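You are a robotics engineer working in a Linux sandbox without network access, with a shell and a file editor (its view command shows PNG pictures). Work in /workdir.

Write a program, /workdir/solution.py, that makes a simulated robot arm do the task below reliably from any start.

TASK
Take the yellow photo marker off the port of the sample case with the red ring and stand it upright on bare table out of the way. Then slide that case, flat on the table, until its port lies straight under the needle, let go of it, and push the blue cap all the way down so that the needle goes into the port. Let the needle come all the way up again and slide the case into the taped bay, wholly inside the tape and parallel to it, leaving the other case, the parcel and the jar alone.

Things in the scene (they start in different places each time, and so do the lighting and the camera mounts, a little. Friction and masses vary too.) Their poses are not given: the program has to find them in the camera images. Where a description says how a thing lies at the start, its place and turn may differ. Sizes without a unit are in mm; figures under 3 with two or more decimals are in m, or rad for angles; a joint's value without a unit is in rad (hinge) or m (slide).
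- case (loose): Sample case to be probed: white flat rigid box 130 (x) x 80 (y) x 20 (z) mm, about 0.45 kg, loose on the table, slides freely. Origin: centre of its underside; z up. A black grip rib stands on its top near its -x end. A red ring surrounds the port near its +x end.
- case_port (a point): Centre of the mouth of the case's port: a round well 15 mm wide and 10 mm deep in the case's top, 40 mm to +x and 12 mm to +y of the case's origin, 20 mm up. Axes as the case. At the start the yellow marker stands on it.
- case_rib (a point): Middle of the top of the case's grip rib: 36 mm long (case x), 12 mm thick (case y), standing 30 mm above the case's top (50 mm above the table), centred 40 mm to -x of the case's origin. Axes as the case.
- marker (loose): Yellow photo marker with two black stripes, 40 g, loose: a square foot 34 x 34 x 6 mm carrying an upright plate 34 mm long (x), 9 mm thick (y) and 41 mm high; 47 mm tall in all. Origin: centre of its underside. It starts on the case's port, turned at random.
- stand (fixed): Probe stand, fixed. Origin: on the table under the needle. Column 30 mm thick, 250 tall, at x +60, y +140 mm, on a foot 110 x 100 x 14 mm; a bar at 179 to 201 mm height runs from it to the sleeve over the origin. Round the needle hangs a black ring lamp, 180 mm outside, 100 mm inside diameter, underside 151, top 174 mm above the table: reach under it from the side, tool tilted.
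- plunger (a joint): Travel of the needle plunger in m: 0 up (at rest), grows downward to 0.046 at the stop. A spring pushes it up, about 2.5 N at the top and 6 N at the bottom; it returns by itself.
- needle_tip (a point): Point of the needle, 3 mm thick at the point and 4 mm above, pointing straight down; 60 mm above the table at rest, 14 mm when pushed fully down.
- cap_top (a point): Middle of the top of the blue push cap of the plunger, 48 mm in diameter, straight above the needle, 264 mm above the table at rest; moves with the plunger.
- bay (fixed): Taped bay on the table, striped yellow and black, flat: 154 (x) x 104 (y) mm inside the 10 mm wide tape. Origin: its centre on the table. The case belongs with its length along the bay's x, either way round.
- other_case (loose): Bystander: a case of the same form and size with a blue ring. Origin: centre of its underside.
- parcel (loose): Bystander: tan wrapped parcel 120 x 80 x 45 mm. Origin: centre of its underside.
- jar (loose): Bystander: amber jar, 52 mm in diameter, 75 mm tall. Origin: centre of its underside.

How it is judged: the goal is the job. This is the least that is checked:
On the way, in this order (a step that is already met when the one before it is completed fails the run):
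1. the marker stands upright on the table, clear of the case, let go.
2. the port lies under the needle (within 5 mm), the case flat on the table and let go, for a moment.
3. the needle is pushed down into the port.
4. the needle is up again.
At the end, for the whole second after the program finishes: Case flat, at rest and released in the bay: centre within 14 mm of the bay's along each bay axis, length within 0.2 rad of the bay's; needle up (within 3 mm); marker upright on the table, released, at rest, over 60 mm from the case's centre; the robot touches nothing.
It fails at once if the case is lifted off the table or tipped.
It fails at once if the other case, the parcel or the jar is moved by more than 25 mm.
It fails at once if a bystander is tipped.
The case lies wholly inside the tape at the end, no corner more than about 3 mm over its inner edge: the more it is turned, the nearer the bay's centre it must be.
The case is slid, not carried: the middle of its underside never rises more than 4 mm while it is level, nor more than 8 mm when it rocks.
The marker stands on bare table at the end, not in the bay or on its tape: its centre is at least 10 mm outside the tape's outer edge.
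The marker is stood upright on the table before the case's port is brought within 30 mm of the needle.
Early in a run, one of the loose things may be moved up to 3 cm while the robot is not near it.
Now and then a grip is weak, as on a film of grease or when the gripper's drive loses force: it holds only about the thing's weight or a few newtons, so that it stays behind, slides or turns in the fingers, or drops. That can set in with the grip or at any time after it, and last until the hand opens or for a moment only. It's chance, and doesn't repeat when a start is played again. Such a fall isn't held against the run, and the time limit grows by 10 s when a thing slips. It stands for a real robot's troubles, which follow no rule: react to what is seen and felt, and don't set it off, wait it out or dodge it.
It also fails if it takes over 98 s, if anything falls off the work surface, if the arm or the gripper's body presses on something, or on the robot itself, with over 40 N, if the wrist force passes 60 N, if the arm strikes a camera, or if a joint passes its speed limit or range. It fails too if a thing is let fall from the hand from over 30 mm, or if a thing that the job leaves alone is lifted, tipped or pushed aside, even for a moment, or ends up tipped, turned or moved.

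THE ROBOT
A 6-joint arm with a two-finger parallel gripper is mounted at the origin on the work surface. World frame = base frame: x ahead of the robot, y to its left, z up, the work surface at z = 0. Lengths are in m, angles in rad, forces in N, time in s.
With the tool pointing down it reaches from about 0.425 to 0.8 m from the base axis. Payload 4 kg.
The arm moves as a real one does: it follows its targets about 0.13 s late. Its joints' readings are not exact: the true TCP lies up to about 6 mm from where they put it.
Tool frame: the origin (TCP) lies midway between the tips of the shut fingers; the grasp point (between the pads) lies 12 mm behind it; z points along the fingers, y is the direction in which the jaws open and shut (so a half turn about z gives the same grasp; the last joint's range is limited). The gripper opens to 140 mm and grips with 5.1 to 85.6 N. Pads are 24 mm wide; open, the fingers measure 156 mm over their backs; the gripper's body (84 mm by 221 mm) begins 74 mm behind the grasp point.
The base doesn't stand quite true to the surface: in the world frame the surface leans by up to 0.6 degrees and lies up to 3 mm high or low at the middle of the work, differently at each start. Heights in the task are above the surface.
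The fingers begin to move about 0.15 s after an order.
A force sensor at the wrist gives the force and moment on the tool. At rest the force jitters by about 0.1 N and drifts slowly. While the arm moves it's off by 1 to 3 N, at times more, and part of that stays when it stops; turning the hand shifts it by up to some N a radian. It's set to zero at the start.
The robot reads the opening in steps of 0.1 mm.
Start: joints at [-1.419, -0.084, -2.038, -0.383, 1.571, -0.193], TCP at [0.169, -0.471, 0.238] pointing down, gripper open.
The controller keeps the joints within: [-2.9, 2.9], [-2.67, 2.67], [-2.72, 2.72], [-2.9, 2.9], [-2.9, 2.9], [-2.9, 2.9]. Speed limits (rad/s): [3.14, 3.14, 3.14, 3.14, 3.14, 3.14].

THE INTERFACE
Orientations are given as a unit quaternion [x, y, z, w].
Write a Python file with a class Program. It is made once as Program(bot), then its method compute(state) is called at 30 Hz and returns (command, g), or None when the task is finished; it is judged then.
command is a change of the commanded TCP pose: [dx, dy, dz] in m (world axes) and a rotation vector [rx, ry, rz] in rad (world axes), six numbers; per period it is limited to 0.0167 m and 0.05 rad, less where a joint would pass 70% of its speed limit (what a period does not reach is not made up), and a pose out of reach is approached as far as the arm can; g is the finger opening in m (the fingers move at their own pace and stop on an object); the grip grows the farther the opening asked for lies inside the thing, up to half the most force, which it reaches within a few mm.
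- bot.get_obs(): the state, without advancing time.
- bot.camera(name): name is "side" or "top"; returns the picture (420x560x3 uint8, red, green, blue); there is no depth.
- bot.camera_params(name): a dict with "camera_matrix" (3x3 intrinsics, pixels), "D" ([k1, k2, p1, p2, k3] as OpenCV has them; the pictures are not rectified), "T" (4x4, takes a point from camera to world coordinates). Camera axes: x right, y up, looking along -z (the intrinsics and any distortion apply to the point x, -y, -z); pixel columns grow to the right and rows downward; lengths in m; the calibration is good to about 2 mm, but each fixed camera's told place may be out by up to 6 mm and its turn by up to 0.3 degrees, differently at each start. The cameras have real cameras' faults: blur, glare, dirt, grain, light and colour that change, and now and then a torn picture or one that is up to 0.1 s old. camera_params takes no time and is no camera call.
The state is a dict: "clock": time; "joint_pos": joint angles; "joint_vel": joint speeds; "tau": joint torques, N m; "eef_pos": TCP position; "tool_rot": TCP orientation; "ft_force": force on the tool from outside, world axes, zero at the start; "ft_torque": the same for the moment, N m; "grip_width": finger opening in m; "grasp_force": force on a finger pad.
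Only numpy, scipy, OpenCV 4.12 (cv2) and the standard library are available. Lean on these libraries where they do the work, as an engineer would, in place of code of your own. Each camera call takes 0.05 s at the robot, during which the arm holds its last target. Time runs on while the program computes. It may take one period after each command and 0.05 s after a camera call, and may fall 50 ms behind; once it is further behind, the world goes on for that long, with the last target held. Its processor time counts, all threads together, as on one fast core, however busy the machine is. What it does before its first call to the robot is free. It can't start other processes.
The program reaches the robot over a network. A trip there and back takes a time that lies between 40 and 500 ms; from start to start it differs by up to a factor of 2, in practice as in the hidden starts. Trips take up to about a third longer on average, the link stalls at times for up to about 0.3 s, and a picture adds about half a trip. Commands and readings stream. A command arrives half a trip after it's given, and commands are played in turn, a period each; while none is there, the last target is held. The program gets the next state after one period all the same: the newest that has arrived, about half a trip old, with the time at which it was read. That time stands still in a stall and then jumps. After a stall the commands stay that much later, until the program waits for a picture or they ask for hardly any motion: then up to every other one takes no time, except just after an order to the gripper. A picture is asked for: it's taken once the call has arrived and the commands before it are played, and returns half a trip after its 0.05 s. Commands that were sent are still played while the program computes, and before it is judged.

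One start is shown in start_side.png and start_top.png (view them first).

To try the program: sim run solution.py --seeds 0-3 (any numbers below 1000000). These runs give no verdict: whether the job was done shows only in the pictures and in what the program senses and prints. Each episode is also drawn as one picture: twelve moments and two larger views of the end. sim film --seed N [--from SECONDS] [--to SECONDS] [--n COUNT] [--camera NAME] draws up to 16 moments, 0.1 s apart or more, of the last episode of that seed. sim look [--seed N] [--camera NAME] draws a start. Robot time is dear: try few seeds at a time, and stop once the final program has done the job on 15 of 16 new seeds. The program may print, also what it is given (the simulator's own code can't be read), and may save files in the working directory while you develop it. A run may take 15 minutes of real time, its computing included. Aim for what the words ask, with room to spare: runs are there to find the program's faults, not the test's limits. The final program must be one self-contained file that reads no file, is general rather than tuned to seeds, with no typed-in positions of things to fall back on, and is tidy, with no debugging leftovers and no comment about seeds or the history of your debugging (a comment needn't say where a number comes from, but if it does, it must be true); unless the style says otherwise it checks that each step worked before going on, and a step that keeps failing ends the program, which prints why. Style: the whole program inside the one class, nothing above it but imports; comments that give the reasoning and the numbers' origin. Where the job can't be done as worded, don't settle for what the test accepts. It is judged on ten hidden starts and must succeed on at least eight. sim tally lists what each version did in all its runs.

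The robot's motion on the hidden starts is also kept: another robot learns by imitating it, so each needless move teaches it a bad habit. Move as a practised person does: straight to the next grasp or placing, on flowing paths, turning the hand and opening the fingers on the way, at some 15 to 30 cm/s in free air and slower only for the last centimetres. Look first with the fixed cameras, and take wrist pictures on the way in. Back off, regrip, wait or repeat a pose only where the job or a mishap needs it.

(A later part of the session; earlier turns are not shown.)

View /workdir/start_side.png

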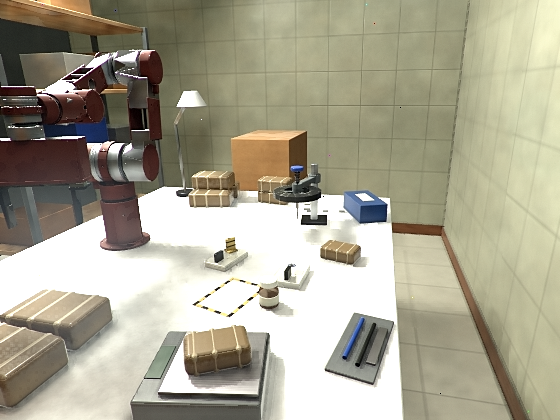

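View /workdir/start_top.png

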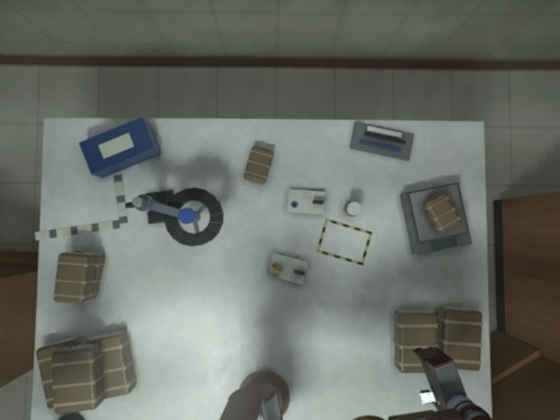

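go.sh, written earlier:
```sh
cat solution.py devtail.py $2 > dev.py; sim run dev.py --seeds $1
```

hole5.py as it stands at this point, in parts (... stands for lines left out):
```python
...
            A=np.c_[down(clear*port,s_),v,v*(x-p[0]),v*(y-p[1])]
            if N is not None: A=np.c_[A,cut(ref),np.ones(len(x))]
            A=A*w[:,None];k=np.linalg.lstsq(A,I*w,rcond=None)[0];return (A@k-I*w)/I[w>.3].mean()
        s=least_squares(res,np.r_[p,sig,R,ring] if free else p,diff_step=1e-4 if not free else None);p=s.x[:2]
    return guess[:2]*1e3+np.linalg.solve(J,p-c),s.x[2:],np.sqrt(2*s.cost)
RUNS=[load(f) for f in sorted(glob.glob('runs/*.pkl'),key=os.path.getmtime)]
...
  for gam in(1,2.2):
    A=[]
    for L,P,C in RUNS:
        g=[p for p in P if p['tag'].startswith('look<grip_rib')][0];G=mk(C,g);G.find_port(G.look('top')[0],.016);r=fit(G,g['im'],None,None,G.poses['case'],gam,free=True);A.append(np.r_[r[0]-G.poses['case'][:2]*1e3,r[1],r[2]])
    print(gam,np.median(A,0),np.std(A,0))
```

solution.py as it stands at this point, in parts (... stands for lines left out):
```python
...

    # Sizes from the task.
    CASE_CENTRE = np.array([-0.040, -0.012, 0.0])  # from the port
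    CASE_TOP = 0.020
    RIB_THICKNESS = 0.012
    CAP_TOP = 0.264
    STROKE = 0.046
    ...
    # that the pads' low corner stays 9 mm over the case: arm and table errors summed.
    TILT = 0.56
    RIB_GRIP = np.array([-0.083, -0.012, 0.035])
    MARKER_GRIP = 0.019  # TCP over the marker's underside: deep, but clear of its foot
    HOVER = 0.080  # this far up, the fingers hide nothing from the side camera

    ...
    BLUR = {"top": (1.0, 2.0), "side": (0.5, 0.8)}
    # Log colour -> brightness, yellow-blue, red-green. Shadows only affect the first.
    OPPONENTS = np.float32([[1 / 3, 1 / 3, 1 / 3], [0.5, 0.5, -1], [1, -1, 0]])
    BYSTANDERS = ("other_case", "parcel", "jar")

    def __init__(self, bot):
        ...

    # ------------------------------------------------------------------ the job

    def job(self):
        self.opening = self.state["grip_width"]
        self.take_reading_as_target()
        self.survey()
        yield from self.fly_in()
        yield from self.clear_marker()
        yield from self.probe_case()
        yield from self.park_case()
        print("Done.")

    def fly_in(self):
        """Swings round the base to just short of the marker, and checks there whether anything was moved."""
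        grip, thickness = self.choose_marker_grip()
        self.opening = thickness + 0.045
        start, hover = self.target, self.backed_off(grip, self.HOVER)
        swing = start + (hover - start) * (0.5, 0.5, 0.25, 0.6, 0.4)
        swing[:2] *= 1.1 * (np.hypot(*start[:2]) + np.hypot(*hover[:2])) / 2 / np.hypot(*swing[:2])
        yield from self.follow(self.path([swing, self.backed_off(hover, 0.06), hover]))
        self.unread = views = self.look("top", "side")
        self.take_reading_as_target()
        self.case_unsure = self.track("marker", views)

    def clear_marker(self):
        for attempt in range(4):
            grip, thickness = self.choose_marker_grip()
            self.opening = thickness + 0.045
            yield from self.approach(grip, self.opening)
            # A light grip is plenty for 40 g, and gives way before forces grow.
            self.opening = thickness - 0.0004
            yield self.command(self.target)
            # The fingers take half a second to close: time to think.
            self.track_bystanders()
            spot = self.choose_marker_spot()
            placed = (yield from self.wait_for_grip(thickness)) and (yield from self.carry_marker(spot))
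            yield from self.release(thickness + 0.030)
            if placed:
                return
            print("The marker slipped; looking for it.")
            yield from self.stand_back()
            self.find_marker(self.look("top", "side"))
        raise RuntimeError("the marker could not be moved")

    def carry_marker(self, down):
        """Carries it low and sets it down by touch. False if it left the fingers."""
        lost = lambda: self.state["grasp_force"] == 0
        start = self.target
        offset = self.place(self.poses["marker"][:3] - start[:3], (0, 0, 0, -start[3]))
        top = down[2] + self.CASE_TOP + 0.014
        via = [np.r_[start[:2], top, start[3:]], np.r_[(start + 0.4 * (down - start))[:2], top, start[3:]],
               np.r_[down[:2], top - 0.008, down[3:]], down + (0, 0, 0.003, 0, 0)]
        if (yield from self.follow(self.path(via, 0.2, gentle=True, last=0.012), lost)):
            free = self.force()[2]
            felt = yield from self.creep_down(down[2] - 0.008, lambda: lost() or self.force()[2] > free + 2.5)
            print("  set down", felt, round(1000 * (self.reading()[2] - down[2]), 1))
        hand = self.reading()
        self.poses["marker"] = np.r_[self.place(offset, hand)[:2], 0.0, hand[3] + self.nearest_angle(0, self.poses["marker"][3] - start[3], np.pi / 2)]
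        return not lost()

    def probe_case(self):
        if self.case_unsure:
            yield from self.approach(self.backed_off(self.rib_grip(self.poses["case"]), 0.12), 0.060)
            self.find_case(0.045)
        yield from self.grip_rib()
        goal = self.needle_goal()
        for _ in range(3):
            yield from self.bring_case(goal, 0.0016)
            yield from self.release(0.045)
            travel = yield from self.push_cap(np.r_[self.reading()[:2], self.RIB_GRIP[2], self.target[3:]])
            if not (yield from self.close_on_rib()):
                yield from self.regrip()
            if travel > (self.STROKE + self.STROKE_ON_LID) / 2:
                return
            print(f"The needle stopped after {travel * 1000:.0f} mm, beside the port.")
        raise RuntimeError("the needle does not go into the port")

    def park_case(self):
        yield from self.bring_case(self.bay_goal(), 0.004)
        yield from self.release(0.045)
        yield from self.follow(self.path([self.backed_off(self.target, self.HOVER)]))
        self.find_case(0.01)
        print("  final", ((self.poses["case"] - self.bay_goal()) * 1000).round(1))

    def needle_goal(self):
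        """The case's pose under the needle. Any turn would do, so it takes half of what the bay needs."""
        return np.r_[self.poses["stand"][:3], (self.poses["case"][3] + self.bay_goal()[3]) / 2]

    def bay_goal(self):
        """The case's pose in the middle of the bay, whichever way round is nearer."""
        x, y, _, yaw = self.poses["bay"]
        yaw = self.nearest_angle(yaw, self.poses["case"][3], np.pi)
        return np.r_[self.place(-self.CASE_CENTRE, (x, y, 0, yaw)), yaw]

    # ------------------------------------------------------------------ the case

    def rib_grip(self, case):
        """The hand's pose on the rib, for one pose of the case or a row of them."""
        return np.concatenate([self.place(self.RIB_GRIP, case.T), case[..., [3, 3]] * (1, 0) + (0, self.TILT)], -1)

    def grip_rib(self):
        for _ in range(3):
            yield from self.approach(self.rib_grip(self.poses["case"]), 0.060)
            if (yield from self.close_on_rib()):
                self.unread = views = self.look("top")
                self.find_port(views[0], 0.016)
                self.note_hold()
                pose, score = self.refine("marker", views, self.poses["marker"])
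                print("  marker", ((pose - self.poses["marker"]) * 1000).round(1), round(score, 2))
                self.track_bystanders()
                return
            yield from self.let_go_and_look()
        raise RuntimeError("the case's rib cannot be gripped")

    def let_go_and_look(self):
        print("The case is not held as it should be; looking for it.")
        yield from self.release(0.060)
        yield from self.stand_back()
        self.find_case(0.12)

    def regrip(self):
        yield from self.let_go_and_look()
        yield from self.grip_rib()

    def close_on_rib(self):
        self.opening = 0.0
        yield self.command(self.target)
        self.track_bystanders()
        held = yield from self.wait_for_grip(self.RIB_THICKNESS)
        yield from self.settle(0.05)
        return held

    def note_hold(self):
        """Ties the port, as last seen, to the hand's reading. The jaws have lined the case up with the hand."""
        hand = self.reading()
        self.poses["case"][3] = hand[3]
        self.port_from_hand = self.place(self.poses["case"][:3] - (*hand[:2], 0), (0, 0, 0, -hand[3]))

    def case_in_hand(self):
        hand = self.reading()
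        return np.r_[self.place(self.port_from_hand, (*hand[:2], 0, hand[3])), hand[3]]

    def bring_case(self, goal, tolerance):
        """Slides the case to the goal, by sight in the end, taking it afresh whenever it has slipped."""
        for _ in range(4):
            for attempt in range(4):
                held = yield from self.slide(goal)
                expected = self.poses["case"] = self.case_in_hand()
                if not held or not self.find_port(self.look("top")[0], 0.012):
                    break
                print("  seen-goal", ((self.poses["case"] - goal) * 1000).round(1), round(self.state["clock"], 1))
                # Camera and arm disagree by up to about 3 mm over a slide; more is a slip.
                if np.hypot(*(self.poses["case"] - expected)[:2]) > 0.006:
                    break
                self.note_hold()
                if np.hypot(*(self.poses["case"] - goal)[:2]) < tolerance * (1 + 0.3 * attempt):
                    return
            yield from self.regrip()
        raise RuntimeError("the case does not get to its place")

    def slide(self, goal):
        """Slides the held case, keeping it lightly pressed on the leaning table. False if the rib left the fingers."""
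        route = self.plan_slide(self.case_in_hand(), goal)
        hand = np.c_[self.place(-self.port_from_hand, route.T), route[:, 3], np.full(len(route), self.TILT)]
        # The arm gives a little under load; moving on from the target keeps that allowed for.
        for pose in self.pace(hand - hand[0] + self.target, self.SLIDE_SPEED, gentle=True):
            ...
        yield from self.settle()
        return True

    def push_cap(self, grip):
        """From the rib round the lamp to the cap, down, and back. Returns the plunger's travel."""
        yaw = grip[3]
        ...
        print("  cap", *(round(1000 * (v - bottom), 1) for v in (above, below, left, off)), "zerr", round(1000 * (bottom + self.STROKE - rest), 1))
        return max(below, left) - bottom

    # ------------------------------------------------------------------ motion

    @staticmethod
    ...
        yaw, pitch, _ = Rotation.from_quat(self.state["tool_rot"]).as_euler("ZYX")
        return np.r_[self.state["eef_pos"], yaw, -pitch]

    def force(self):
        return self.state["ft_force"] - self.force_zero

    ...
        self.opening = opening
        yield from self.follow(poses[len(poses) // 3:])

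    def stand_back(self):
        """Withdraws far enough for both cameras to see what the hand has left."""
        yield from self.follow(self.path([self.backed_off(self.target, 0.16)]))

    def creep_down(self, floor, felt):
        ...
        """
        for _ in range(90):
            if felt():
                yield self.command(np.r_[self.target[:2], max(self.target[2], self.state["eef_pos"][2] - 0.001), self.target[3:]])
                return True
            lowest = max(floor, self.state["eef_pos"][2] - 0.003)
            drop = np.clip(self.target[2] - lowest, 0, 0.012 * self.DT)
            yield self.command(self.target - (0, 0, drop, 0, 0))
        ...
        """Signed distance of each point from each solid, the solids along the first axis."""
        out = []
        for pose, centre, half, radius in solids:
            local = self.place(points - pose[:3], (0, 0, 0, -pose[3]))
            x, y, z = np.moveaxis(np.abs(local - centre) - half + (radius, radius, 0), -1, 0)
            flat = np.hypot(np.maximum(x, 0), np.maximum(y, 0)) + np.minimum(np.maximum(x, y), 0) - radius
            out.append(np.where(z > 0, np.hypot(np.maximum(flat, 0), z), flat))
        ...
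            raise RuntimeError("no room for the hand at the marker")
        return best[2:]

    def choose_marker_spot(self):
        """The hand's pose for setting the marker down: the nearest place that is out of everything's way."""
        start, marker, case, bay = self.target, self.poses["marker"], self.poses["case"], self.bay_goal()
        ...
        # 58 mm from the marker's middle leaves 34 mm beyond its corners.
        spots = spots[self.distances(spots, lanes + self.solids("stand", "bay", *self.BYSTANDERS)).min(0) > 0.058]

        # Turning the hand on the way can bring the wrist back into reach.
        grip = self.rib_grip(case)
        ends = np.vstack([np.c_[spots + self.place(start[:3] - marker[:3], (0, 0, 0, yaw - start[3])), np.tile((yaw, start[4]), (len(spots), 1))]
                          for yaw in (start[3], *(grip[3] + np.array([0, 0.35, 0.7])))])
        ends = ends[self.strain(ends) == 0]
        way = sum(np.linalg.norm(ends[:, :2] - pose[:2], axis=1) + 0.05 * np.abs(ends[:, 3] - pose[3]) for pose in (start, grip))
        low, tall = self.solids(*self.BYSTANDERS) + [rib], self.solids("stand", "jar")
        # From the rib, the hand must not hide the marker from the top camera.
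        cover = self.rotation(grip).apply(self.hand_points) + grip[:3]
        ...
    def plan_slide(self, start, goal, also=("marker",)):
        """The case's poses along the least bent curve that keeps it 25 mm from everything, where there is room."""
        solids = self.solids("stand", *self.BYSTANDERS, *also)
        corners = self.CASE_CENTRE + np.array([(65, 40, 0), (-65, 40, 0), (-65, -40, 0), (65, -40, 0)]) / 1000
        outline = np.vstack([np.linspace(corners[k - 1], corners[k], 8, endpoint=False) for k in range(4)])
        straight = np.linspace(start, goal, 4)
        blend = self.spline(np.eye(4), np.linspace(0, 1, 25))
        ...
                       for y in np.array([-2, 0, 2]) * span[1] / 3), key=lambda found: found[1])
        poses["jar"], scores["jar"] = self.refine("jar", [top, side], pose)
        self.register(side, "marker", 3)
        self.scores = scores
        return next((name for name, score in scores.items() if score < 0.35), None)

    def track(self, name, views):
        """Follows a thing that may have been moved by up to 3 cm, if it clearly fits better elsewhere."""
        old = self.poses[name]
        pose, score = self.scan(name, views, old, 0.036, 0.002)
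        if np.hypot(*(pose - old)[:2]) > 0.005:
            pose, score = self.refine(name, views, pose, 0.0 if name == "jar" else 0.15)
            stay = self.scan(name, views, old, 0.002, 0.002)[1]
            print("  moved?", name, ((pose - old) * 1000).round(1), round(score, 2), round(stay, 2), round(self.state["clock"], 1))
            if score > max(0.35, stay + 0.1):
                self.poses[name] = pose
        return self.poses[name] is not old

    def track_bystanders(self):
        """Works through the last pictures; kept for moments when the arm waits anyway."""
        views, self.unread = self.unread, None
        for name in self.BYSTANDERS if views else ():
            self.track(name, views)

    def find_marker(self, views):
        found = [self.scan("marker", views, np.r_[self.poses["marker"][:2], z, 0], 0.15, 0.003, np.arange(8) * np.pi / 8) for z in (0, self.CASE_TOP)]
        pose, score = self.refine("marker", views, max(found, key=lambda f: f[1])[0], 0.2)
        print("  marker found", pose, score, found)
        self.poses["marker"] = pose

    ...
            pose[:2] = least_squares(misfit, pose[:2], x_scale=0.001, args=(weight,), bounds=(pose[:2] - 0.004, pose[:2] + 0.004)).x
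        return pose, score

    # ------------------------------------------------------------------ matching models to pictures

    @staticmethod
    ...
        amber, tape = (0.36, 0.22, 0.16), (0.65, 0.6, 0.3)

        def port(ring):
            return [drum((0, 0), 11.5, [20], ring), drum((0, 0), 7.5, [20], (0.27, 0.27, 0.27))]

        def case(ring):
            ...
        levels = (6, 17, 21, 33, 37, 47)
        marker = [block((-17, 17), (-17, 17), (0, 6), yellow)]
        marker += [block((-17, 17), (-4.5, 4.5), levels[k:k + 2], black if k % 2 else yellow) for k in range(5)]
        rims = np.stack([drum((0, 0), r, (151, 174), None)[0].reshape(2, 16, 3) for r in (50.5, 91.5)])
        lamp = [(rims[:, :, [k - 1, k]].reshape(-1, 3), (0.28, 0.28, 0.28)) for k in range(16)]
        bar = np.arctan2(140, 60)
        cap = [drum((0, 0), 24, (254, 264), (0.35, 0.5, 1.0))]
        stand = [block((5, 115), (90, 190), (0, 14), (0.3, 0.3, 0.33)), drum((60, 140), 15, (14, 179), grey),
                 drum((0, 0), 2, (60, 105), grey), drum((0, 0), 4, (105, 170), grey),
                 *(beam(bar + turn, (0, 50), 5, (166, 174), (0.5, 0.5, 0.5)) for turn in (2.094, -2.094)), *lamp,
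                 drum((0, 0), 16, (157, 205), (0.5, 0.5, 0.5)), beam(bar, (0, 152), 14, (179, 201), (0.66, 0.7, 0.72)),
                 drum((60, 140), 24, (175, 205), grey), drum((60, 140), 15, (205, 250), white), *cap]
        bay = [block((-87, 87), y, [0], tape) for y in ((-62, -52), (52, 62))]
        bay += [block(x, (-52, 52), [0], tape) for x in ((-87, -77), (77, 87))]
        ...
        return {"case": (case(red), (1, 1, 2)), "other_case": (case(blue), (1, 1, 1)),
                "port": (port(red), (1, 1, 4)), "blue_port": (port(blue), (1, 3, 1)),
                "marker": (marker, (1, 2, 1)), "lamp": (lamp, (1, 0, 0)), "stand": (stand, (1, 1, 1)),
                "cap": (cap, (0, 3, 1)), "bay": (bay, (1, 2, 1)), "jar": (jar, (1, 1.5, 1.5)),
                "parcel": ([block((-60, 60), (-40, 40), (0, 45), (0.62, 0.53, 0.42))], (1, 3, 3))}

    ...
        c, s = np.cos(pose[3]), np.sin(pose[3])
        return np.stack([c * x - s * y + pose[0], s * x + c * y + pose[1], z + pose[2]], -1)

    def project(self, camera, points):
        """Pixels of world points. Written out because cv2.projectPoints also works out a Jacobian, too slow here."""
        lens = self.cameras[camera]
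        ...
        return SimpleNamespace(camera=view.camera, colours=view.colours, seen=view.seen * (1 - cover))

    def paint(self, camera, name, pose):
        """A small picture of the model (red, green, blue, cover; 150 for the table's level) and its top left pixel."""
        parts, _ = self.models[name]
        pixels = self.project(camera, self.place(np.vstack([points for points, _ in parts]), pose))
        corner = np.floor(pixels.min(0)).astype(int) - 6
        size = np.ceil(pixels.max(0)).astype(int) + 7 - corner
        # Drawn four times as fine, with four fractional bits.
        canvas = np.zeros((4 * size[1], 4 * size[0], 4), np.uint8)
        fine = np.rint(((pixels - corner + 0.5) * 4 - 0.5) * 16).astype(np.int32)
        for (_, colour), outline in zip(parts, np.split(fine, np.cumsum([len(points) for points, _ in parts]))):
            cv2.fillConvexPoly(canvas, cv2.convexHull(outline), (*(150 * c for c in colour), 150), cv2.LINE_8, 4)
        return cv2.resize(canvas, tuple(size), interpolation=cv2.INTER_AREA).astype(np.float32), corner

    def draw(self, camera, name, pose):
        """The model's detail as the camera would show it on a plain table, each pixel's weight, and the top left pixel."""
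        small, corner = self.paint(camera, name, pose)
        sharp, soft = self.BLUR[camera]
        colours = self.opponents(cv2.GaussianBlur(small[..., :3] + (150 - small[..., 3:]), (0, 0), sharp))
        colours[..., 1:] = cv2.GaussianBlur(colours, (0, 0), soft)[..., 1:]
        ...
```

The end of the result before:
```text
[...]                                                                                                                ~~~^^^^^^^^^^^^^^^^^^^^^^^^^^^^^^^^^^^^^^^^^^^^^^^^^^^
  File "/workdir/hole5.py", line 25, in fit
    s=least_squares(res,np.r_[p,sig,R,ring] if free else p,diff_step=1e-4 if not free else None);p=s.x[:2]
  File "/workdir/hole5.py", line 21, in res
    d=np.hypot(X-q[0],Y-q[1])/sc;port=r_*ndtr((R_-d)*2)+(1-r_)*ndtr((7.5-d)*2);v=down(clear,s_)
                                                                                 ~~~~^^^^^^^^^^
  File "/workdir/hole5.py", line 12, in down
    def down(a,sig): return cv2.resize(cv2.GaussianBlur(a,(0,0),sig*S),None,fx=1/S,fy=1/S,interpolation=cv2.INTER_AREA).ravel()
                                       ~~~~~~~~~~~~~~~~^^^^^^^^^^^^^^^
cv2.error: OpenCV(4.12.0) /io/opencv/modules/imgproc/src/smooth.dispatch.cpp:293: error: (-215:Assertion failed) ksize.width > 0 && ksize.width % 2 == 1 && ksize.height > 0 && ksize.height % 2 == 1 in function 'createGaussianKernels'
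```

```bash
cd /workdir; sed -i 's/s=least_squares(res,np.r_\[p,sig,R,ring\] if free else p,diff_step=1e-4 if not free else None)/s=least_squares(res,np.r_[p,sig,R,ring],bounds=([0,0,.3,8,0],[999,999,2,15,1.2]),diff_step=1e-4) if free else least_squares(res,p,diff_step=1e-4)/' hole5.py; python3 hole5.py | grep -v port
cat > hole6.py <<'E'
from hole5 import *
def ev(inner=50.5,show=False,**kw):
    e=[];m=[];first=[]
    for L,P,C in RUNS:
        u=under(P);V=mk(C,u[0]);N=V.poses['stand'];V.empty_stand=V.opponents(P[0]['im'])
        for pts,col in V.models['stand'][0]:
            if col==(.28,.28,.28): r=np.hypot(*pts.T[:2]);pts[r<.06,:2]*=inner/1e3/r[r<.06,None]
        g=[p for p in P if p['tag'].startswith('look<grip_rib')][0];G=mk(C,g);G.poses['case'][:2]=fit(G,g['im'],None,None,G.poses['case'])[0]/1e3;G.note_hold();D_=[]
        if abs(C['top']['T'][0,3]-.56828134)<1e-7: continue
        for p in u:
            G.state=p['st'];x=G.case_in_hand()
            q=fit(V,p['im'],P[0]['im'],N,N,**kw) if kw else (V.port_through_lamp(V.view('top',p['im'],[]),N,.012)[0][:2]*1e3,0,0)
            D_.append(q[0]-x[:2]*1e3);m.append(q[2])
        D_=np.array(D_);first.append(D_.mean(0))
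        if len(D_)>1: e+=list((D_-D_.mean(0))*np.sqrt(len(D_)/(len(D_)-1)))
        if show: print(D_.round(1).tolist())
    np.set_printoptions(precision=2);print(inner,kw,'within',np.sqrt(np.mean(np.square(e),0)),'mean',np.mean(first,0),'sd',np.std(first,0),'cost %.3f'%np.mean(m))
ev()
for gam in(1,2.2):
  for inner in(50.5,51.5):
    for pw in(0,1,2): ev(inner,gam=gam,sig=.8,pw=pw)
E
python3 hole6.py
```

```text
1 [-0.27  0.08  0.43 12.42  0.54  0.46] [0.38 0.43 0.09 0.16 0.06 0.14]
2.2 [-0.19 -0.01  0.37 12.66  0.71  0.81] [0.55 0.56 0.07 0.15 0.03 0.29]
50.5 {} within [0.64 0.99] mean [0.71 0.09] sd [1.02 1.4 ] cost 0.000
50.5 {'gam': 1, 'sig': 0.8, 'pw': 0} within [0.48 0.69] mean [-0.09 -0.49] sd [1.28 1.84] cost 0.950
50.5 {'gam': 1, 'sig': 0.8, 'pw': 1} within [0.42 0.52] mean [-0.03 -0.37] sd [0.92 1.16] cost 0.642
50.5 {'gam': 1, 'sig': 0.8, 'pw': 2} within [0.44 0.5 ] mean [ 0.03 -0.13] sd [0.93 1.04] cost 0.557
51.5 {'gam': 1, 'sig': 0.8, 'pw': 0} within [0.4  0.55] mean [-0.1  -0.35] sd [1.25 1.84] cost 0.910
51.5 {'gam': 1, 'sig': 0.8, 'pw': 1} within [0.42 0.63] mean [-0.01 -0.3 ] sd [0.98 1.12] cost 0.653
51.5 {'gam': 1, 'sig': 0.8, 'pw': 2} within [0.44 0.58] mean [ 0.03 -0.16] sd [0.95 1.01] cost 0.575
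50.5 {'gam': 2.2, 'sig': 0.8, 'pw': 0} within [0.45 0.75] mean [-0.32 -0.02] sd [2.21 2.69] cost 2.077
50.5 {'gam': 2.2, 'sig': 0.8, 'pw': 1} within [0.4  0.44] mean [-0.51 -0.02] sd [1.29 1.45] cost 1.320
50.5 {'gam': 2.2, 'sig': 0.8, 'pw': 2} within [0.39 0.41] mean [-0.49  0.14] sd [1.28 1.31] cost 1.158
51.5 {'gam': 2.2, 'sig': 0.8, 'pw': 0} within [0.37 0.67] mean [-0.41  0.01] sd [2.01 2.43] cost 2.059
51.5 {'gam': 2.2, 'sig': 0.8, 'pw': 1} within [0.42 0.64] mean [-0.5   0.02] sd [1.4  1.48] cost 1.350
51.5 {'gam': 2.2, 'sig': 0.8, 'pw': 2} within [0.42 0.48] mean [-0.48  0.04] sd [1.31 1.26] cost 1.193
```

```bash
cd /workdir; sed -i '/^ev()/,$d' hole6.py; cat >> hole6.py <<'E'
for inner in(50.5,51.5):
  for sig in(.5,.7):
    for pw,win in((1,3.5),(2,3.5),(2,2.5)): ev(inner,gam=1,sig=sig,R=12.4,ring=.55,pw=pw,win=win)
ev(51,True,gam=1,sig=.55,R=12.4,ring=.55,pw=2,win=3)
E
python3 hole6.py
```

```text
50.5 {'gam': 1, 'sig': 0.5, 'R': 12.4, 'ring': 0.55, 'pw': 1, 'win': 3.5} within [0.35 0.38] mean [ 0.09 -0.24] sd [0.89 1.13] cost 0.653
50.5 {'gam': 1, 'sig': 0.5, 'R': 12.4, 'ring': 0.55, 'pw': 2, 'win': 3.5} within [0.38 0.42] mean [ 0.13 -0.11] sd [0.91 1.06] cost 0.594
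50.5 {'gam': 1, 'sig': 0.5, 'R': 12.4, 'ring': 0.55, 'pw': 2, 'win': 2.5} within [0.44 0.67] mean [ 0.13 -0.18] sd [0.99 1.17] cost 0.487
50.5 {'gam': 1, 'sig': 0.7, 'R': 12.4, 'ring': 0.55, 'pw': 1, 'win': 3.5} within [0.38 0.46] mean [ 0.12 -0.26] sd [0.88 1.1 ] cost 0.639
50.5 {'gam': 1, 'sig': 0.7, 'R': 12.4, 'ring': 0.55, 'pw': 2, 'win': 3.5} within [0.42 0.48] mean [ 0.18 -0.06] sd [0.89 1.01] cost 0.559
50.5 {'gam': 1, 'sig': 0.7, 'R': 12.4, 'ring': 0.55, 'pw': 2, 'win': 2.5} within [0.47 0.72] mean [ 0.14 -0.21] sd [1.03 1.24] cost 0.454
51.5 {'gam': 1, 'sig': 0.5, 'R': 12.4, 'ring': 0.55, 'pw': 1, 'win': 3.5} within [0.34 0.43] mean [ 0.08 -0.18] sd [0.92 1.14] cost 0.681
51.5 {'gam': 1, 'sig': 0.5, 'R': 12.4, 'ring': 0.55, 'pw': 2, 'win': 3.5} within [0.36 0.45] mean [ 0.11 -0.11] sd [0.91 1.06] cost 0.620
51.5 {'gam': 1, 'sig': 0.5, 'R': 12.4, 'ring': 0.55, 'pw': 2, 'win': 2.5} within [0.38 0.74] mean [ 0.12 -0.15] sd [0.99 1.16] cost 0.506
51.5 {'gam': 1, 'sig': 0.7, 'R': 12.4, 'ring': 0.55, 'pw': 1, 'win': 3.5} within [0.38 0.53] mean [ 0.13 -0.18] sd [0.93 1.09] cost 0.657
51.5 {'gam': 1, 'sig': 0.7, 'R': 12.4, 'ring': 0.55, 'pw': 2, 'win': 3.5} within [0.41 0.52] mean [ 0.18 -0.07] sd [0.9 1. ] cost 0.581
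51.5 {'gam': 1, 'sig': 0.7, 'R': 12.4, 'ring': 0.55, 'pw': 2, 'win': 2.5} within [0.42 0.76] mean [ 0.14 -0.22] sd [1.03 1.22] cost 0.468
[[-0.0, -0.1], [-0.4, 0.9]]
[[0.7, 1.2], [0.5, 1.4]]
[[-0.6, 0.9], [-0.7, 1.6]]
[[1.7, 0.1], [0.9, -0.1]]
[[0.8, -1.8], [2.1, -0.3], [0.8, -2.0], [1.2, -1.7]]
[[-0.3, 1.0], [-0.6, 0.6], [-1.0, 0.4]]
[[0.4, -0.4], [0.3, -0.5]]
[[-0.9, 0.4]]
[[-1.0, -0.9], [-1.2, -0.8]]
[[1.2, -1.2], [1.8, 0.0], [2.3, -0.3]]
[[-0.3, -1.8], [-0.4, -2.6]]
51 {'gam': 1, 'sig': 0.55, 'R': 12.4, 'ring': 0.55, 'pw': 2, 'win': 3} within [0.39 0.51] mean [ 0.12 -0.13] sd [0.93 1.06] cost 0.541
```

```bash
cd /workdir; python3 - <<'E'
s=open('solution.py').read()
def sub(a,b,new):
    global s
    i=s.index(a);j=s.index(b,i);s=s[:i]+new+s[j:]
def rep(a,b):
    global s
    assert a in s,a
    s=s.replace(a,b)
sub('    def job(self):','    def needle_goal','''    def job(self):
        self.opening = self.state["grip_width"]
        self.take_reading_as_target()
        self.survey()
        moved = yield from self.fly_in()
        yield from self.clear_marker()
        if moved:
            # With the marker off it, a case that was moved shows its port and its new turn.
            yield from self.approach(self.backed_off(self.rib_grip(self.poses["case"]), 0.12), self.RIB_OPENING)
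            self.find_case(0.045)
        top = yield from self.grip_rib()
        if not self.marker_stands(top):
            print("The marker is not where it was set down.")
            yield from self.let_go_and_stand_back()
            self.find_marker()
            yield from self.clear_marker()
            yield from self.grip_rib()
        yield from self.probe_case()
        yield from self.park_case()
        print("Done.")

    def fly_in(self):
        """Swings round the base to just short of the marker and looks again. True if the marker was moved."""
        grip, thickness = self.choose_marker_grip()
        self.opening = thickness + 0.045
        start, hover = self.target, self.backed_off(grip, self.HOVER)
        # The straight line would pass too near the base; height is kept until late, turning done early.
        swing = start + (hover - start) * (0.5, 0.5, 0.25, 0.6, 0.4)
        swing[:2] *= 1.1 * (np.hypot(*start[:2]) + np.hypot(*hover[:2])) / 2 / np.hypot(*swing[:2])
        yield from self.follow(self.path([swing, self.backed_off(hover, 0.06), hover]))
        self.unread = views = self.look("top", "side")
        self.take_reading_as_target()
        before = self.poses["marker"]
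        marker_moved = self.track("marker", views)
        self.poses["case"][:2] += (self.poses["marker"] - before)[:2]
        return self.track("case", [self.without(view, "marker") for view in views]) or marker_moved

    # ------------------------------------------------------------------ the marker

    def clear_marker(self):
        for _ in range(4):
            marker = self.poses["marker"]
            if marker[2] == 0 and self.room_at(marker[None, :3])[0] > 0.045:
                return
            grip, thickness = self.choose_marker_grip()
            yield from self.approach(grip, thickness + 0.045)
            # 0.4 mm inside gives about 14 N: plenty for 40 g, and it slides before forces grow.
            self.opening = thickness - 0.0004
            yield self.command(self.target)
            # The fingers take half a second to close: time to think.
            self.track_bystanders()
            down = self.choose_marker_spot()
            if (yield from self.wait_for_grip(thickness)) and (yield from self.carry_marker(down)):
                yield from self.release(thickness + 0.030)
                return
            print("The marker is not held; looking for it.")
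            yield from self.let_go_and_stand_back()
            self.find_marker()
        raise RuntimeError("the marker cannot be moved")

    def carry_marker(self, down):
        """Carries it 14 mm over the case's top and sets it down by touch. False if it left the fingers."""
        lost = lambda: self.state["grasp_force"] == 0
        start, marker = self.target, self.poses["marker"]
        top = down[2] + self.CASE_TOP + 0.014
        via = [np.r_[start[:2], top, start[3:]], np.r_[(start + 0.4 * (down - start))[:2], top, start[3:]],
               np.r_[down[:2], top - 0.008, down[3:]], down + (0, 0, 0.003, 0, 0)]
        felt = False
        if (yield from self.follow(self.path(via, 0.2, gentle=True, last=0.012), lost)):
            free = self.force()[2]
            felt = yield from self.creep_down(down[2] - 0.010, lambda: lost() or self.force()[2] > free + 2.5)
        hand = self.reading()
        turn = hand[3] - start[3]
        self.poses["marker"] = np.r_[hand[:2] + self.place(marker[:3] - start[:3], (0, 0, 0, turn))[:2], 0.0, marker[3] + turn]
        return felt and not lost()

    # ------------------------------------------------------------------ the case

    def probe_case(self):
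        goal = self.needle_goal()
        for _ in range(3):
            # The needle has 5 mm of play, of which the lean of table and camera may take 3.
            yield from self.bring_case(goal, 0.0016)
            yield from self.release(self.RIB_OPENING)
            grip = np.r_[self.reading()[:2], self.RIB_GRIP[2], self.target[3:]]
            travel = yield from self.push_cap(grip)
            if travel > (self.STROKE + self.STROKE_ON_LID) / 2:
                yield from self.leave_cap(travel, [self.backed_off(grip, 0.05), grip])
                if not (yield from self.close_on_rib()):
                    yield from self.regrip()
                return
            print(f"The needle stopped after {travel * 1000:.0f} mm, beside the port.")
            yield from self.leave_cap(travel, [self.backed_off(grip, 0.14)])
            self.find_case(0.045)
            yield from self.grip_rib()
        raise RuntimeError("the needle does not go into the port")

    def park_case(self):
        goal = self.bay_goal()
        for _ in range(3):
            # The bay leaves 12 mm on every side.
            yield from self.bring_case(goal, 0.004)
            yield from self.release(self.RIB_OPENING)
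            yield from self.follow(self.path([self.backed_off(self.target, self.HOVER)]))
            self.find_case(0.02)
            corners = self.place(self.CASE_CORNERS, self.poses["case"])
            if (np.abs(self.local(corners, self.poses["bay"])[:, :2]) < self.BAY_INSIDE).all():
                return
            print("The case lies on the tape.")
            yield from self.grip_rib()
        raise RuntimeError("the case does not stay in the bay")

''')
rep('''    # ------------------------------------------------------------------ the case

    def rib_grip''','''    def rib_grip''')
sub('    def grip_rib(self','    def slide(self','''    def grip_rib(self):
        """Takes the case by its rib. Returns the top view in which its port was then measured."""
        for _ in range(3):
            yield from self.approach(self.rib_grip(self.poses["case"]), self.RIB_OPENING + 0.010)
            if (yield from self.close_on_rib()):
                self.unread = self.look("top")
                top, = self.unread
                # Next to the needle the lamp may hide the port; the last sight of the case then has to do.
                self.find_port(top)
                self.note_hold()
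                self.port_at_grip = self.port_from_hand
                self.track_bystanders()
                return top
            yield from self.let_go_and_stand_back()
            self.find_case(0.06)
        raise RuntimeError("the case's rib cannot be gripped")

    def regrip(self):
        print("The case is not held as it should be; taking it afresh.")
        yield from self.let_go_and_stand_back()
        # The hand goes on for up to 0.6 s before news of a slip has stopped it.
        self.find_case(0.14)
        yield from self.grip_rib()

    def close_on_rib(self):
        self.opening = 0.0
        yield self.command(self.target)
        self.track_bystanders()
        held = yield from self.wait_for_grip(self.RIB_THICKNESS)
        yield from self.settle(0.05)
        return held

    def note_hold(self):
        """Ties the port, as last seen, to the hand's reading, which cancels the errors of camera and arm.

        The jaws have lined the case up with the hand.
        """
        hand = self.reading() * (1, 1, 0, 1, 1)
        self.poses["case"][3] = hand[3]
        self.port_from_hand = self.local(self.poses["case"][:3], hand)

    def case_in_hand(self):
        hand = self.reading() * (1, 1, 0, 1, 1)
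        return np.r_[self.place(self.port_from_hand, hand), hand[3]]

    def bring_case(self, goal, tolerance):
        """Slides the case to the goal and corrects it by sight, taking it afresh if it slips far."""
        for _ in range(4):
            for attempt in range(4):
                held = yield from self.slide(goal)
                self.poses["case"] = self.case_in_hand()
                if not held or not self.find_port(*self.look("top")):
                    break
                self.note_hold()
                # Past 12 mm the pads leave the rib's end, and making up for it would near the lamp.
                if np.linalg.norm(self.port_from_hand - self.port_at_grip) > 0.012:
                    break
                # The arm's backlash is about a millimetre; asking for less each time avoids hunting.
                if np.hypot(*(self.poses["case"] - goal)[:2]) < tolerance + 0.0004 * attempt:
                    return
            yield from self.regrip()
        raise RuntimeError("the case does not get to its place")

''')
sub('    def push_cap','    # ------------------------------------------------------------------ motion','''    # ------------------------------------------------------------------ the cap

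    def over_needle(self, ahead, up):
        """The hand, turned as it is, with the fingertips' low corner this far from the cap's top at rest."""
        # Leaning, the 24 mm wide fingertips touch with a corner that lies behind and below the TCP.
        offset = (ahead + 0.012 * np.cos(self.TILT), 0, self.CAP_TOP + up + 0.012 * np.sin(self.TILT))
        return np.r_[self.place(offset, (*self.poses["stand"][:3], self.target[3])), self.target[3], self.TILT]

    def round_the_lamp(self):
        """Via poses from the cap outwards that keep the fingers some 2 cm off the cap's edge and the lamp's rim."""
        return [self.over_needle(0, 0.040), self.over_needle(-0.120, 0.015), self.over_needle(-0.150, -0.110)]

    def push_cap(self, grip):
        """From the rib up to the cap, and down with it until it stops. Returns how far it went."""
        speed = 0.05
        poses = self.path([self.backed_off(grip, 0.05), *self.round_the_lamp()[::-1], self.over_needle(0, 0.012)], last=speed)
        clear_of_rib = np.argmax(poses[:, 2] > 0.09)
        yield from self.follow(poses[:clear_of_rib])
        self.opening = 0.0
        yield from self.follow(poses[clear_of_rib:])

        # The pads feel the spring without the wrist sensor's noise.
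        free, above = self.force()[2], self.height()
        while self.state["grasp_force"] < self.TOUCH:
            above = self.height()
            if self.target[2] < self.over_needle(0, -0.036)[2]:
                raise RuntimeError("the cap is not felt")
            yield self.command(self.target - (0, 0, speed * self.DT, 0, 0))
        # The touch came between two readings, which are up to 4 mm apart unless the link stalls.
        touch = max((above + self.height()) / 2, above - 0.002)

        # Briskly as far as the needle is sure to go, then by feel: the spring gives at most 6 N.
        sure = np.r_[self.target[:2], min(self.target[2], touch - self.STROKE_ON_LID + 0.001), self.target[3:]]
        yield from self.follow(self.path([sure], speed, first=speed, last=0.012))
        if not (yield from self.creep_down(self.height() - self.STROKE, lambda: self.force()[2] > free + 10)):
            raise RuntimeError("the plunger's stop is not felt")
        self.bottom = self.height()
        # From here the arm hides nothing of the way to the bay.
        self.unread = self.look("top", "side")
        return touch - self.bottom

    def leave_cap(self, travel, via):
        """Lets the cap rise under the fingers, feeling that it comes all the way, and goes on round the lamp."""
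        rise = self.path([np.r_[self.target[:2], self.bottom + travel, self.target[3:]]], 0.08, last=0.08)
        away = self.path(self.round_the_lamp() + via, start=rise[-1], first=0.08, gentle=True)
        parted = None
        for pose in np.vstack([rise, away]):
            if parted is None and self.state["grasp_force"] < self.TOUCH:
                parted = self.height()
                self.opening = self.RIB_OPENING
            yield self.command(pose)
        if parted is None or parted < self.bottom + min(travel, self.STROKE) - 0.003:
            raise RuntimeError("the needle has not come up again")

''')
rep('''    def force(self):''','''    def height(self):
        return self.state["eef_pos"][2]

    def force(self):''')
rep('''max(self.target[2], self.state["eef_pos"][2] - 0.001)''','''max(self.target[2], self.height() - 0.001)''')
rep('''max(floor, self.state["eef_pos"][2] - 0.003)''','''max(floor, self.height() - 0.003)''')
rep('''    def stand_back(self):
        """Withdraws far enough for both cameras to see what the hand has left."""
''','''    def let_go_and_stand_back(self):
        """Withdraws far enough for both cameras to see what the hand has left."""
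        yield from self.release(max(self.RIB_OPENING, self.state["grip_width"] + 0.025))
''')
rep('''            local = self.place(points - pose[:3], (0, 0, 0, -pose[3]))
            x, y, z = np.moveaxis(np.abs(local - centre)''','''            x, y, z = np.moveaxis(np.abs(self.local(points, pose) - centre)''')
rep('''    def project(self''','''    def local(self, points, pose):
        """World points in a thing's frame."""
        return self.place(points - pose[:3], (0, 0, 0, -pose[3]))

    def project(self''')
rep('''    CASE_TOP = 0.020
''','''    CASE_CORNERS = CASE_CENTRE + np.array([(65, 40, 0), (-65, 40, 0), (-65, -40, 0), (65, -40, 0)]) / 1000
    CASE_TOP = 0.020
    BAY_INSIDE = (0.077, 0.052)
''')
rep('''        corners = self.CASE_CENTRE + np.array([(65, 40, 0), (-65, 40, 0), (-65, -40, 0), (65, -40, 0)]) / 1000
''','''        corners = self.CASE_CORNERS
''')
rep('''    MARKER_GRIP =''','''    RIB_OPENING = 0.050
    MARKER_GRIP =''')
rep('''    # Optics''','''    TOUCH = 0.3  # N on a pad; the cap at rest puts about 1.4 N on each

    # Optics''')
rep("in motion\n\n    TOUCH","in motion\n    TOUCH")
sub('    def choose_marker_spot','        # Turning the hand on the way','''    def room_at(self, spots):
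        """How far places on the table are from the things, the bay, and the lanes the case will be slid along."""
        stops = self.poses["case"], self.needle_goal(), self.bay_goal()
        _, *body = self.solids("case")[0]
        lanes = [(pose, *body) for start, goal in zip(stops, stops[1:]) for pose in self.plan_slide(start, goal, ())[::7]]
        return self.distances(spots, lanes + self.solids("stand", "bay", *self.BYSTANDERS)).min(0)

    def choose_marker_spot(self):
        """The hand's pose for setting the marker down: the nearest place that is out of everything's way."""
        start, marker, case = self.target, self.poses["marker"], self.poses["case"]
        ticks = np.arange(-0.24, 0.24, 0.012)
        spots = np.stack(np.meshgrid(ticks + marker[0], ticks + marker[1], [0.0]), -1).reshape(-1, 3)
        spots = spots[(np.abs(spots - self.AREA_MIDDLE[:3])[:, :2] < self.AREA_SPAN).all(1)]
        # 58 mm from the marker's middle leaves 34 mm beyond its corners.
        spots = spots[self.room_at(spots) > 0.058]

''')
rep("self.solids(*self.BYSTANDERS) + [rib]",'self.solids(*self.BYSTANDERS) + self.solids("case")[1:]')
sub('    def track(self','    def track_bystanders','''    def track(self, name, views):
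        """Follows a thing that may have been moved by up to 3 cm. True if it clearly fits better elsewhere."""
        old = self.poses[name]
        pose, _ = self.scan(name, views, old, 0.036, 0.002)
        if np.hypot(*(pose - old)[:2]) < 0.005:
            return False
        pose, score = self.refine(name, views, pose, 0.0 if name == "jar" else 0.15)
        if score < max(self.FOUND, self.scan(name, views, old, 0.002, 0.002)[1] + 0.1):
            return False
        self.poses[name] = pose
        return True

''')
sub('    def find_marker','    # ------------------------------------------------------------------ matching','''    def marker_stands(self, top):
        """Whether the marker is seen where it was let go. Toppling would take it more than 2 cm away."""
        pose, score = self.refine("marker", [top], self.poses["marker"])
        if score > self.CLEAR:
            self.poses["marker"] = pose
        return score > self.CLEAR

    def find_marker(self):
        """Looks for a marker that the hand has lost, standing on the table or still on the case."""
        for _ in range(3):
            views = self.look("top", "side")
            yaws = np.arange(8) * np.pi / 8
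            found = [self.scan("marker", views, np.r_[self.poses["marker"][:2], z, 0], 0.15, 0.003, yaws) for z in (0, self.CASE_TOP)]
            pose, score = max((self.refine("marker", views, pose, 0.2) for pose, _ in found), key=lambda fit: fit[1])
            if score > self.CLEAR:
                self.poses["marker"] = pose
                return
        raise RuntimeError("the marker is not seen standing anywhere")

    def find_case(self, reach):
        """Looks for the case round where it should be."""
        for _ in range(3):
            views = [self.without(view, "marker", "other_case") for view in self.look("top", "side")]
            pose, _ = self.scan("case", views, self.poses["case"], reach, 0.003, np.linspace(-0.6, 0.6, 11))
            pose, score = self.refine("case", views, pose, 0.06)
            if score > self.FOUND:
                self.poses["case"] = pose
                return
        raise RuntimeError("the case is not seen")

    def find_port(self, top):
        """Corrects the held case's place by its port. False if the port is not seen."""
        case = self.poses["case"]
        if np.hypot(*(case - self.poses["stand"])[:2]) < 0.03:
            pose, score = self.port_through_lamp(top, case)
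        else:
            pose, _ = self.scan("port", [top], case, 0.018, 0.001)
            pose, score = self.scan("port", [top], pose, 0.002, 0.0002)
        if score > self.CLEAR:
            self.poses["case"] = pose
        return score > self.CLEAR

    def port_through_lamp(self, top, case):
        """The port as seen through the lamp's hole, where the spokes, the needle and the rim cover parts of it."""
        canvas, corner = self.paint("top", "stand", self.poses["stand"])
        gaps = 1 - np.float32(canvas[..., 3]) / 150
        as_pixels = lambda fine: self.shrink(cv2.GaussianBlur(fine, (0, 0), 0.6 * self.FINE))

        # Roughly: taking away the picture of the empty stand leaves only what has come under it.
        seen = cv2.warpAffine(as_pixels(gaps) ** 2, np.c_[np.eye(2), corner], top.seen.shape[::-1])
        change = SimpleNamespace(camera="top", colours=top.colours - self.empty_stand, seen=seen)
        pose, score = self.scan("port", [change], case, 0.012, 0.001)
        if score < self.CLEAR:
            return pose, score

        # Finely: the pixels round it are a mix of that picture, a slope of shadow in the gaps, and the
        # port in the gaps. The port's place is the one that lets this mix fit best.
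        mouth = lambda xy: self.project("top", np.r_[xy, self.CASE_TOP])
        centre = mouth(pose[:2])
        per_mm = np.linalg.norm(mouth(pose[:2] + (0.001, 0)) - centre)
        first = np.rint(centre).astype(int) - 9
        x, y = np.meshgrid(*(first[:, None] + np.arange(19)))
        fine_x, fine_y = np.meshgrid(*(first[:, None] + (np.arange(19 * self.FINE) + 0.5) / self.FINE - 0.5))
        gaps = cv2.warpAffine(gaps, np.c_[np.eye(2), self.FINE * (corner - first)], fine_x.shape)
        clear = as_pixels(gaps)
        weight = clear ** 2 * np.exp(-((x - centre[0]) ** 2 + (y - centre[1]) ** 2) / 7 ** 2)
        now, empty = (np.exp(colours[y, x, 0]) for colours in (top.colours, self.empty_stand))

        def misfit(xy):
            u, v = mouth(xy)
            radius = np.hypot(fine_x - u, fine_y - v) / per_mm
            # The ring, 12.4 mm in radius in the pictures, is a good half as dark as the well.
            port = 0.55 * ndtr(2 * (12.4 - radius)) + 0.45 * ndtr(2 * (7.5 - radius))
            terms = [as_pixels(gaps * port), clear, clear * (x - centre[0]), clear * (y - centre[1]), empty, 1]
            mix, wanted = np.column_stack([(term * weight).ravel() for term in terms]), (now * weight).ravel()
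            return mix @ np.linalg.lstsq(mix, wanted, rcond=None)[0] - wanted

        pose[:2] = least_squares(misfit, pose[:2], x_scale=0.001, xtol=1e-4, bounds=(pose[:2] - 0.006, pose[:2] + 0.006)).x
        return pose, score

''')
rep('''"""A small picture of the model (red, green, blue, cover; 150 for the table's level) and its top left pixel."""''','''"""A fine picture of the model (red, green, blue, cover; the table's level is 150) and its top left pixel."""''')
rep('''        # Drawn four times as fine, with four fractional bits.
        canvas = np.zeros((4 * size[1], 4 * size[0], 4), np.uint8)
        fine = np.rint(((pixels - corner + 0.5) * 4 - 0.5) * 16).astype(np.int32)
''','''        canvas = np.zeros((*(self.FINE * size[::-1]), 4), np.uint8)
        fine = np.rint(((pixels - corner + 0.5) * self.FINE - 0.5) * 16).astype(np.int32)  # four fractional bits
''')
rep('''        return cv2.resize(canvas, tuple(size), interpolation=cv2.INTER_AREA).astype(np.float32), corner
''','''        return canvas, corner

    def shrink(self, fine):
        return cv2.resize(fine, None, fx=1 / self.FINE, fy=1 / self.FINE, interpolation=cv2.INTER_AREA)
''')
rep('''        small, corner = self.paint(camera, name, pose)
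''','''        canvas, corner = self.paint(camera, name, pose)
        small = np.float32(self.shrink(canvas))
''')
rep('''    BYSTANDERS =''','''    FINE = 4  # models are drawn this many times finer than the pictures
    # Correlations: things in full view score 0.5 to 0.95, bare table and clutter rarely over 0.3.
    FOUND = 0.35
    CLEAR = 0.55  # asked of the small things, which chance fits more easily

    BYSTANDERS =''')
rep("for r in (50.5, 91.5)","for r in (51, 91.5)")
rep("        self.scores = scores\n","").__class__
rep("if score < 0.35), None)","if score < self.FOUND), None)")
rep('''"cap": (cap, (0, 3, 1)), ''','')
rep('''        cap = [drum((0, 0), 24, (254, 264), (0.35, 0.5, 1.0))]
''','')
rep("white), *cap]","white),\n                 drum((0, 0), 24, (254, 264), (0.35, 0.5, 1.0))]")
rep("drum((0, 0), 11.5, [20], ring)","drum((0, 0), 12, [20], ring)")
open('solution.py','w').write(s)
E
cat >> devtail.py <<'E'
    def note(s,*a): print('  %.1f'%s.state['clock'],*a)
    def scan(s,*a,**k):
        r=super().scan(*a,**k); s.last=r[1]; return r
    def refine(s,*a,**k):
        r=super().refine(*a,**k); s.lastr=r[1]; s.lastp=r[0]; return r
    def find_port(s,top):
        o=s.poses['case'].copy();r=super().find_port(top);c=s.poses['case']
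        s.note('port d',((c-o)[:2]*1e3).round(1),'%.2f'%s.last,'goal',min((((c-g)[:2]*1e3).round(1) for g in(s.poses['stand'],s.bay_goal())),key=np.linalg.norm));return r
    def find_case(s,r):
        o=s.poses['case'].copy();super().find_case(r);s.note('case d',((s.poses['case']-o)*1e3).round(1),'%.2f'%s.lastr)
    def find_marker(s):
        try: super().find_marker()
        finally: s.note('marker found',s.poses['marker'].round(3),'%.2f'%s.lastr)
    def marker_stands(s,t):
        o=s.poses['marker'];r=super().marker_stands(t);s.note('marker',((s.lastp-o)[:2]*1e3).round(1),'%.2f'%s.lastr);return r
    def track(s,n,v):
        o=s.poses[n].copy();s.lastr=None;r=super().track(n,v)
        if r or (s.lastr and s.lastr>.3): s.note('track',n,r,((s.lastp-o)*1e3).round(1),'%.2f vs %.2f'%(s.lastr,s.last))
        return r
    def push_cap(s,g):
        r=yield from super().push_cap(g);s.note('travel %.1f'%(r*1e3));return r
    def slide(s,g):
        n=len(s.log);r=yield from super().slide(g);L=s.log[n:]
        if len(L)>40: f=np.array([l['ft_force'][2] for l in L[20:]])-s.force_zero[2];s.note('slide',r,'Fz %.1f..%.1f'%(f.min(),f.max()),'gf min %.0f'%min(l['grasp_force'] for l in L[3:]),'dz %.1f'%((L[-1]['p'][2]-L[0]['p'][2])*1e3))
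        return r
E
sed -i 's/^cat solution.py.*/cat solution.py devtail.py $2 > dev.py; sim run dev.py --seeds $1 | grep -v -e drawn -e printed: | sed "s,(forces smoothed.*limit),," | cut -c1-160/' go.sh
sed -i 's/,\.012)/)/g' hole4.py seq.py; python3 - <<'E'
import pickle,glob,numpy as np
for f in glob.glob('/workdir/runs/*.pkl'):
    L=pickle.load(open(f,'rb'))[0];q=np.array([l['joint_pos'] for l in L])
    print(f[-9:],'q3 %.2f q6 %.2f'%(q[:,2].min(),q[:,5].min()),'marker gf',min([round(l['grasp_force'],1) for l in L if l['tag']=='carry_marker'][5:]),'slide gf',min(round(l['grasp_force'],1) for l in L if l['tag']=='slide'))
E
mkdir -p old; mv runs/* old/; sh go.sh 18-23
```

```text
72605.pkl q3 -2.59 q6 -2.22 marker gf 14.3 slide gf 42.6
98192.pkl q3 -2.50 q6 -2.55 marker gf 14.2 slide gf 42.7
54748.pkl q3 -2.48 q6 -2.32 marker gf 14.5 slide gf 42.6
85809.pkl q3 -2.34 q6 -2.51 marker gf 14.6 slide gf 42.7
33667.pkl q3 -2.52 q6 -2.43 marker gf 14.5 slide gf 42.8
49677.pkl q3 -2.46 q6 -2.53 marker gf 14.5 slide gf 42.6
/9644.pkl q3 -2.43 q6 -2.57 marker gf 14.3 slide gf 42.8
23740.pkl q3 -2.50 q6 -2.48 marker gf 14.5 slide gf 42.6
82813.pkl q3 -2.52 q6 -2.43 marker gf 14.4 slide gf 15.4
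68197.pkl q3 -2.52 q6 -2.42 marker gf 14.4 slide gf 42.7
90041.pkl q3 -2.43 q6 -2.58 marker gf 14.5 slide gf 42.6
25329.pkl q3 -2.26 q6 -2.78 marker gf 14.5 slide gf 42.5
seed 18: ran (28.64 s, 0.31 s of it while the program computed)
  peaks : {'wrist_N': 22.21, 'joint_speed': 0.34}
    log 35253.pkl
      5.7 track jar False [ 3.5 -6.8  0.   0. ] 0.45 vs 0.42
      11.2 port d [2.4 0.2] 0.91 goal [ 25.9 185.6]
      11.2 marker [7. 2.] 0.81
      13.5 slide True Fz 1.5..7.3 gf min 43 dz -1.3
      13.7 port d [-0.2  0.7] 0.83 goal [0.6 1.2]
      19.0 travel 47.2
      25.5 slide True Fz 3.6..9.2 gf min 43 dz -0.5
      25.8 port d [0.4 0.2] 0.92 goal [-0.1  0.2]
      27.2 case d [ 1.  -0.3  0.   4.3] 0.65
    Done.
seed 19: ran (29.37 s, 0.3 s of it while the program computed)
  peaks : {'wrist_N': 24.06, 'joint_speed': 0.34}
    log 77696.pkl
      10.5 port d [ 5.8 -1. ] 0.84 goal [ 15.8 228.6]
      10.5 marker [10. -1.] 0.87
      13.1 slide True Fz 5.6..10.7 gf min 43 dz 0.0
      13.3 port d [-0.6  3.8] 0.79 goal [-0.3  4.8]
      13.9 port d [-0.5 -0.3] 0.80 goal [-1.1  2.9]
      14.5 port d [ 0.  -2.2] 0.79 goal [-0.3 -1.7]
      19.3 travel 45.7
      26.4 slide True Fz 1.3..8.1 gf min 43 dz -1.9
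      26.5 port d [2.4 1. ] 0.89 goal [1.8 1.6]
      28.0 case d [-2.   0.8  0.  17.9] 0.54
    Done.
seed 20: ran (33.73 s, 0.49 s of it while the program computed)
  peaks : {'wrist_N': 18.45, 'joint_speed': 0.35}
    log 48222.pkl
      11.0 port d [0. 0.] 0.95 goal [-180.7   42.1]
      11.0 marker [3.8 0.3] 0.83
      13.2 slide True Fz 3.4..7.0 gf min 43 dz -0.8
      13.5 port d [0. 0.] 0.54 goal [-0.7  1.9]
    The case is not held as it should be; taking it afresh.
      15.3 case d [-0.2 -0.5  0.  22.2] 0.80
      17.5 port d [ 1.  -1.3] 0.58 goal [0.  0.1]
      18.3 port d [0. 0.] 0.47 goal [0.1 1.4]
    The case is not held as it should be; taking it afresh.
      20.2 case d [-2.   0.8  0.  16.1] 0.77
      22.3 port d [0. 0.] 0.52 goal [-1.9  2.1]
      22.3 track parcel False [ -3.8  -3.5   0.  -25.5] 0.76 vs 0.76
      23.1 port d [0. 0.] 0.46 goal [0.  2.1]
    The case is not held as it should be; taking it afresh.
      25.1 case d [ 0.5 -0.3  0.   1.2] 0.77
      27.4 port d [0. 0.] 0.50 goal [0.5 1.9]
      28.1 port d [0. 0.] 0.52 goal [0.2 1.9]
    The case is not held as it should be; taking it afresh.
      30.0 case d [ 1.2 -0.3  0.   4.1] 0.79
      32.4 port d [0. 0.] 0.52 goal [1.4 1.6]
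    Stopped: the case does not get to its place
seed 21: ran (28.72 s, 0.29 s of it while the program computed)
  peaks : {'wrist_N': 25.73, 'joint_speed': 0.4}
    log 18946.pkl
      4.5 track case False [  1.8   2.    0.  -80.3] 0.42 vs 0.42
      11.1 port d [6.4 0.2] 0.93 goal [-135.2  100.9]
      11.1 marker [ 5.7 -0.3] 0.74
      12.9 slide True Fz 1.7..4.6 gf min 43 dz -1.6
      13.1 port d [-3.5 -3.3] 0.80 goal [-3.7 -3.5]
      13.9 port d [0.3 0. ] 0.74 goal [0.3 0.4]
      19.0 travel 46.8
      24.7 slide True Fz 4.0..10.5 gf min 43 dz 0.2
      25.0 port d [ 6.4 -0.6] 0.92 goal [7.  2.3]
      25.8 port d [-0.2  0. ] 0.92 goal [ 0.4 -0.7]
      27.3 case d [-2.5  0.   0.  16.4] 0.56
    Done.
seed 22: ran (27.12 s, 0.28 s of it while the program computed)
  peaks : {'wrist_N': 32.47, 'joint_speed': 0.4}
    log 40370.pkl
      11.0 port d [0.  0.6] 0.93 goal [ -10.2 -121.9]
      11.0 track other_case True [-43.  -29.2   0.   26.3] 0.55 vs 0.15
      11.0 marker [-3.5 -2.5] 0.57
      12.5 slide True Fz 2.4..8.0 gf min 43 dz -0.1
      12.7 port d [ 0.1 -0.7] 0.85 goal [-0.2 -0.9]
      17.3 travel 45.9
      19.9 track other_case True [41.5 27.5  0.  -8.4] 0.75 vs 0.24
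      24.0 slide True Fz 6.5..11.9 gf min 43 dz 1.9
      24.2 port d [-1.  -1.2] 0.89 goal [0. 1.]
      25.7 case d [-4. -1.  0. 26.] 0.59
    Done.
seed 23: ran (27.18 s, 0.48 s of it while the program computed)
  peaks : {'wrist_N': 26.94, 'joint_speed': 0.39}
    log 59602.pkl
      11.1 port d [ 3. -2.] 0.93 goal [-104.9   72.9]
      11.1 marker [ 2.5 -2.5] 0.79
      13.1 slide True Fz 1.6..7.9 gf min 43 dz -1.2
      13.3 port d [0.6 1.9] 0.83 goal [0.2 1.5]
      18.2 travel 46.2
      24.1 slide True Fz 5.9..13.3 gf min 43 dz 1.4
      24.3 port d [ 0.2 -3. ] 0.91 goal [0.9 0.6]
      25.8 case d [-2.2 -0.3  0.   4.9] 0.57
    Done.
6 run
```

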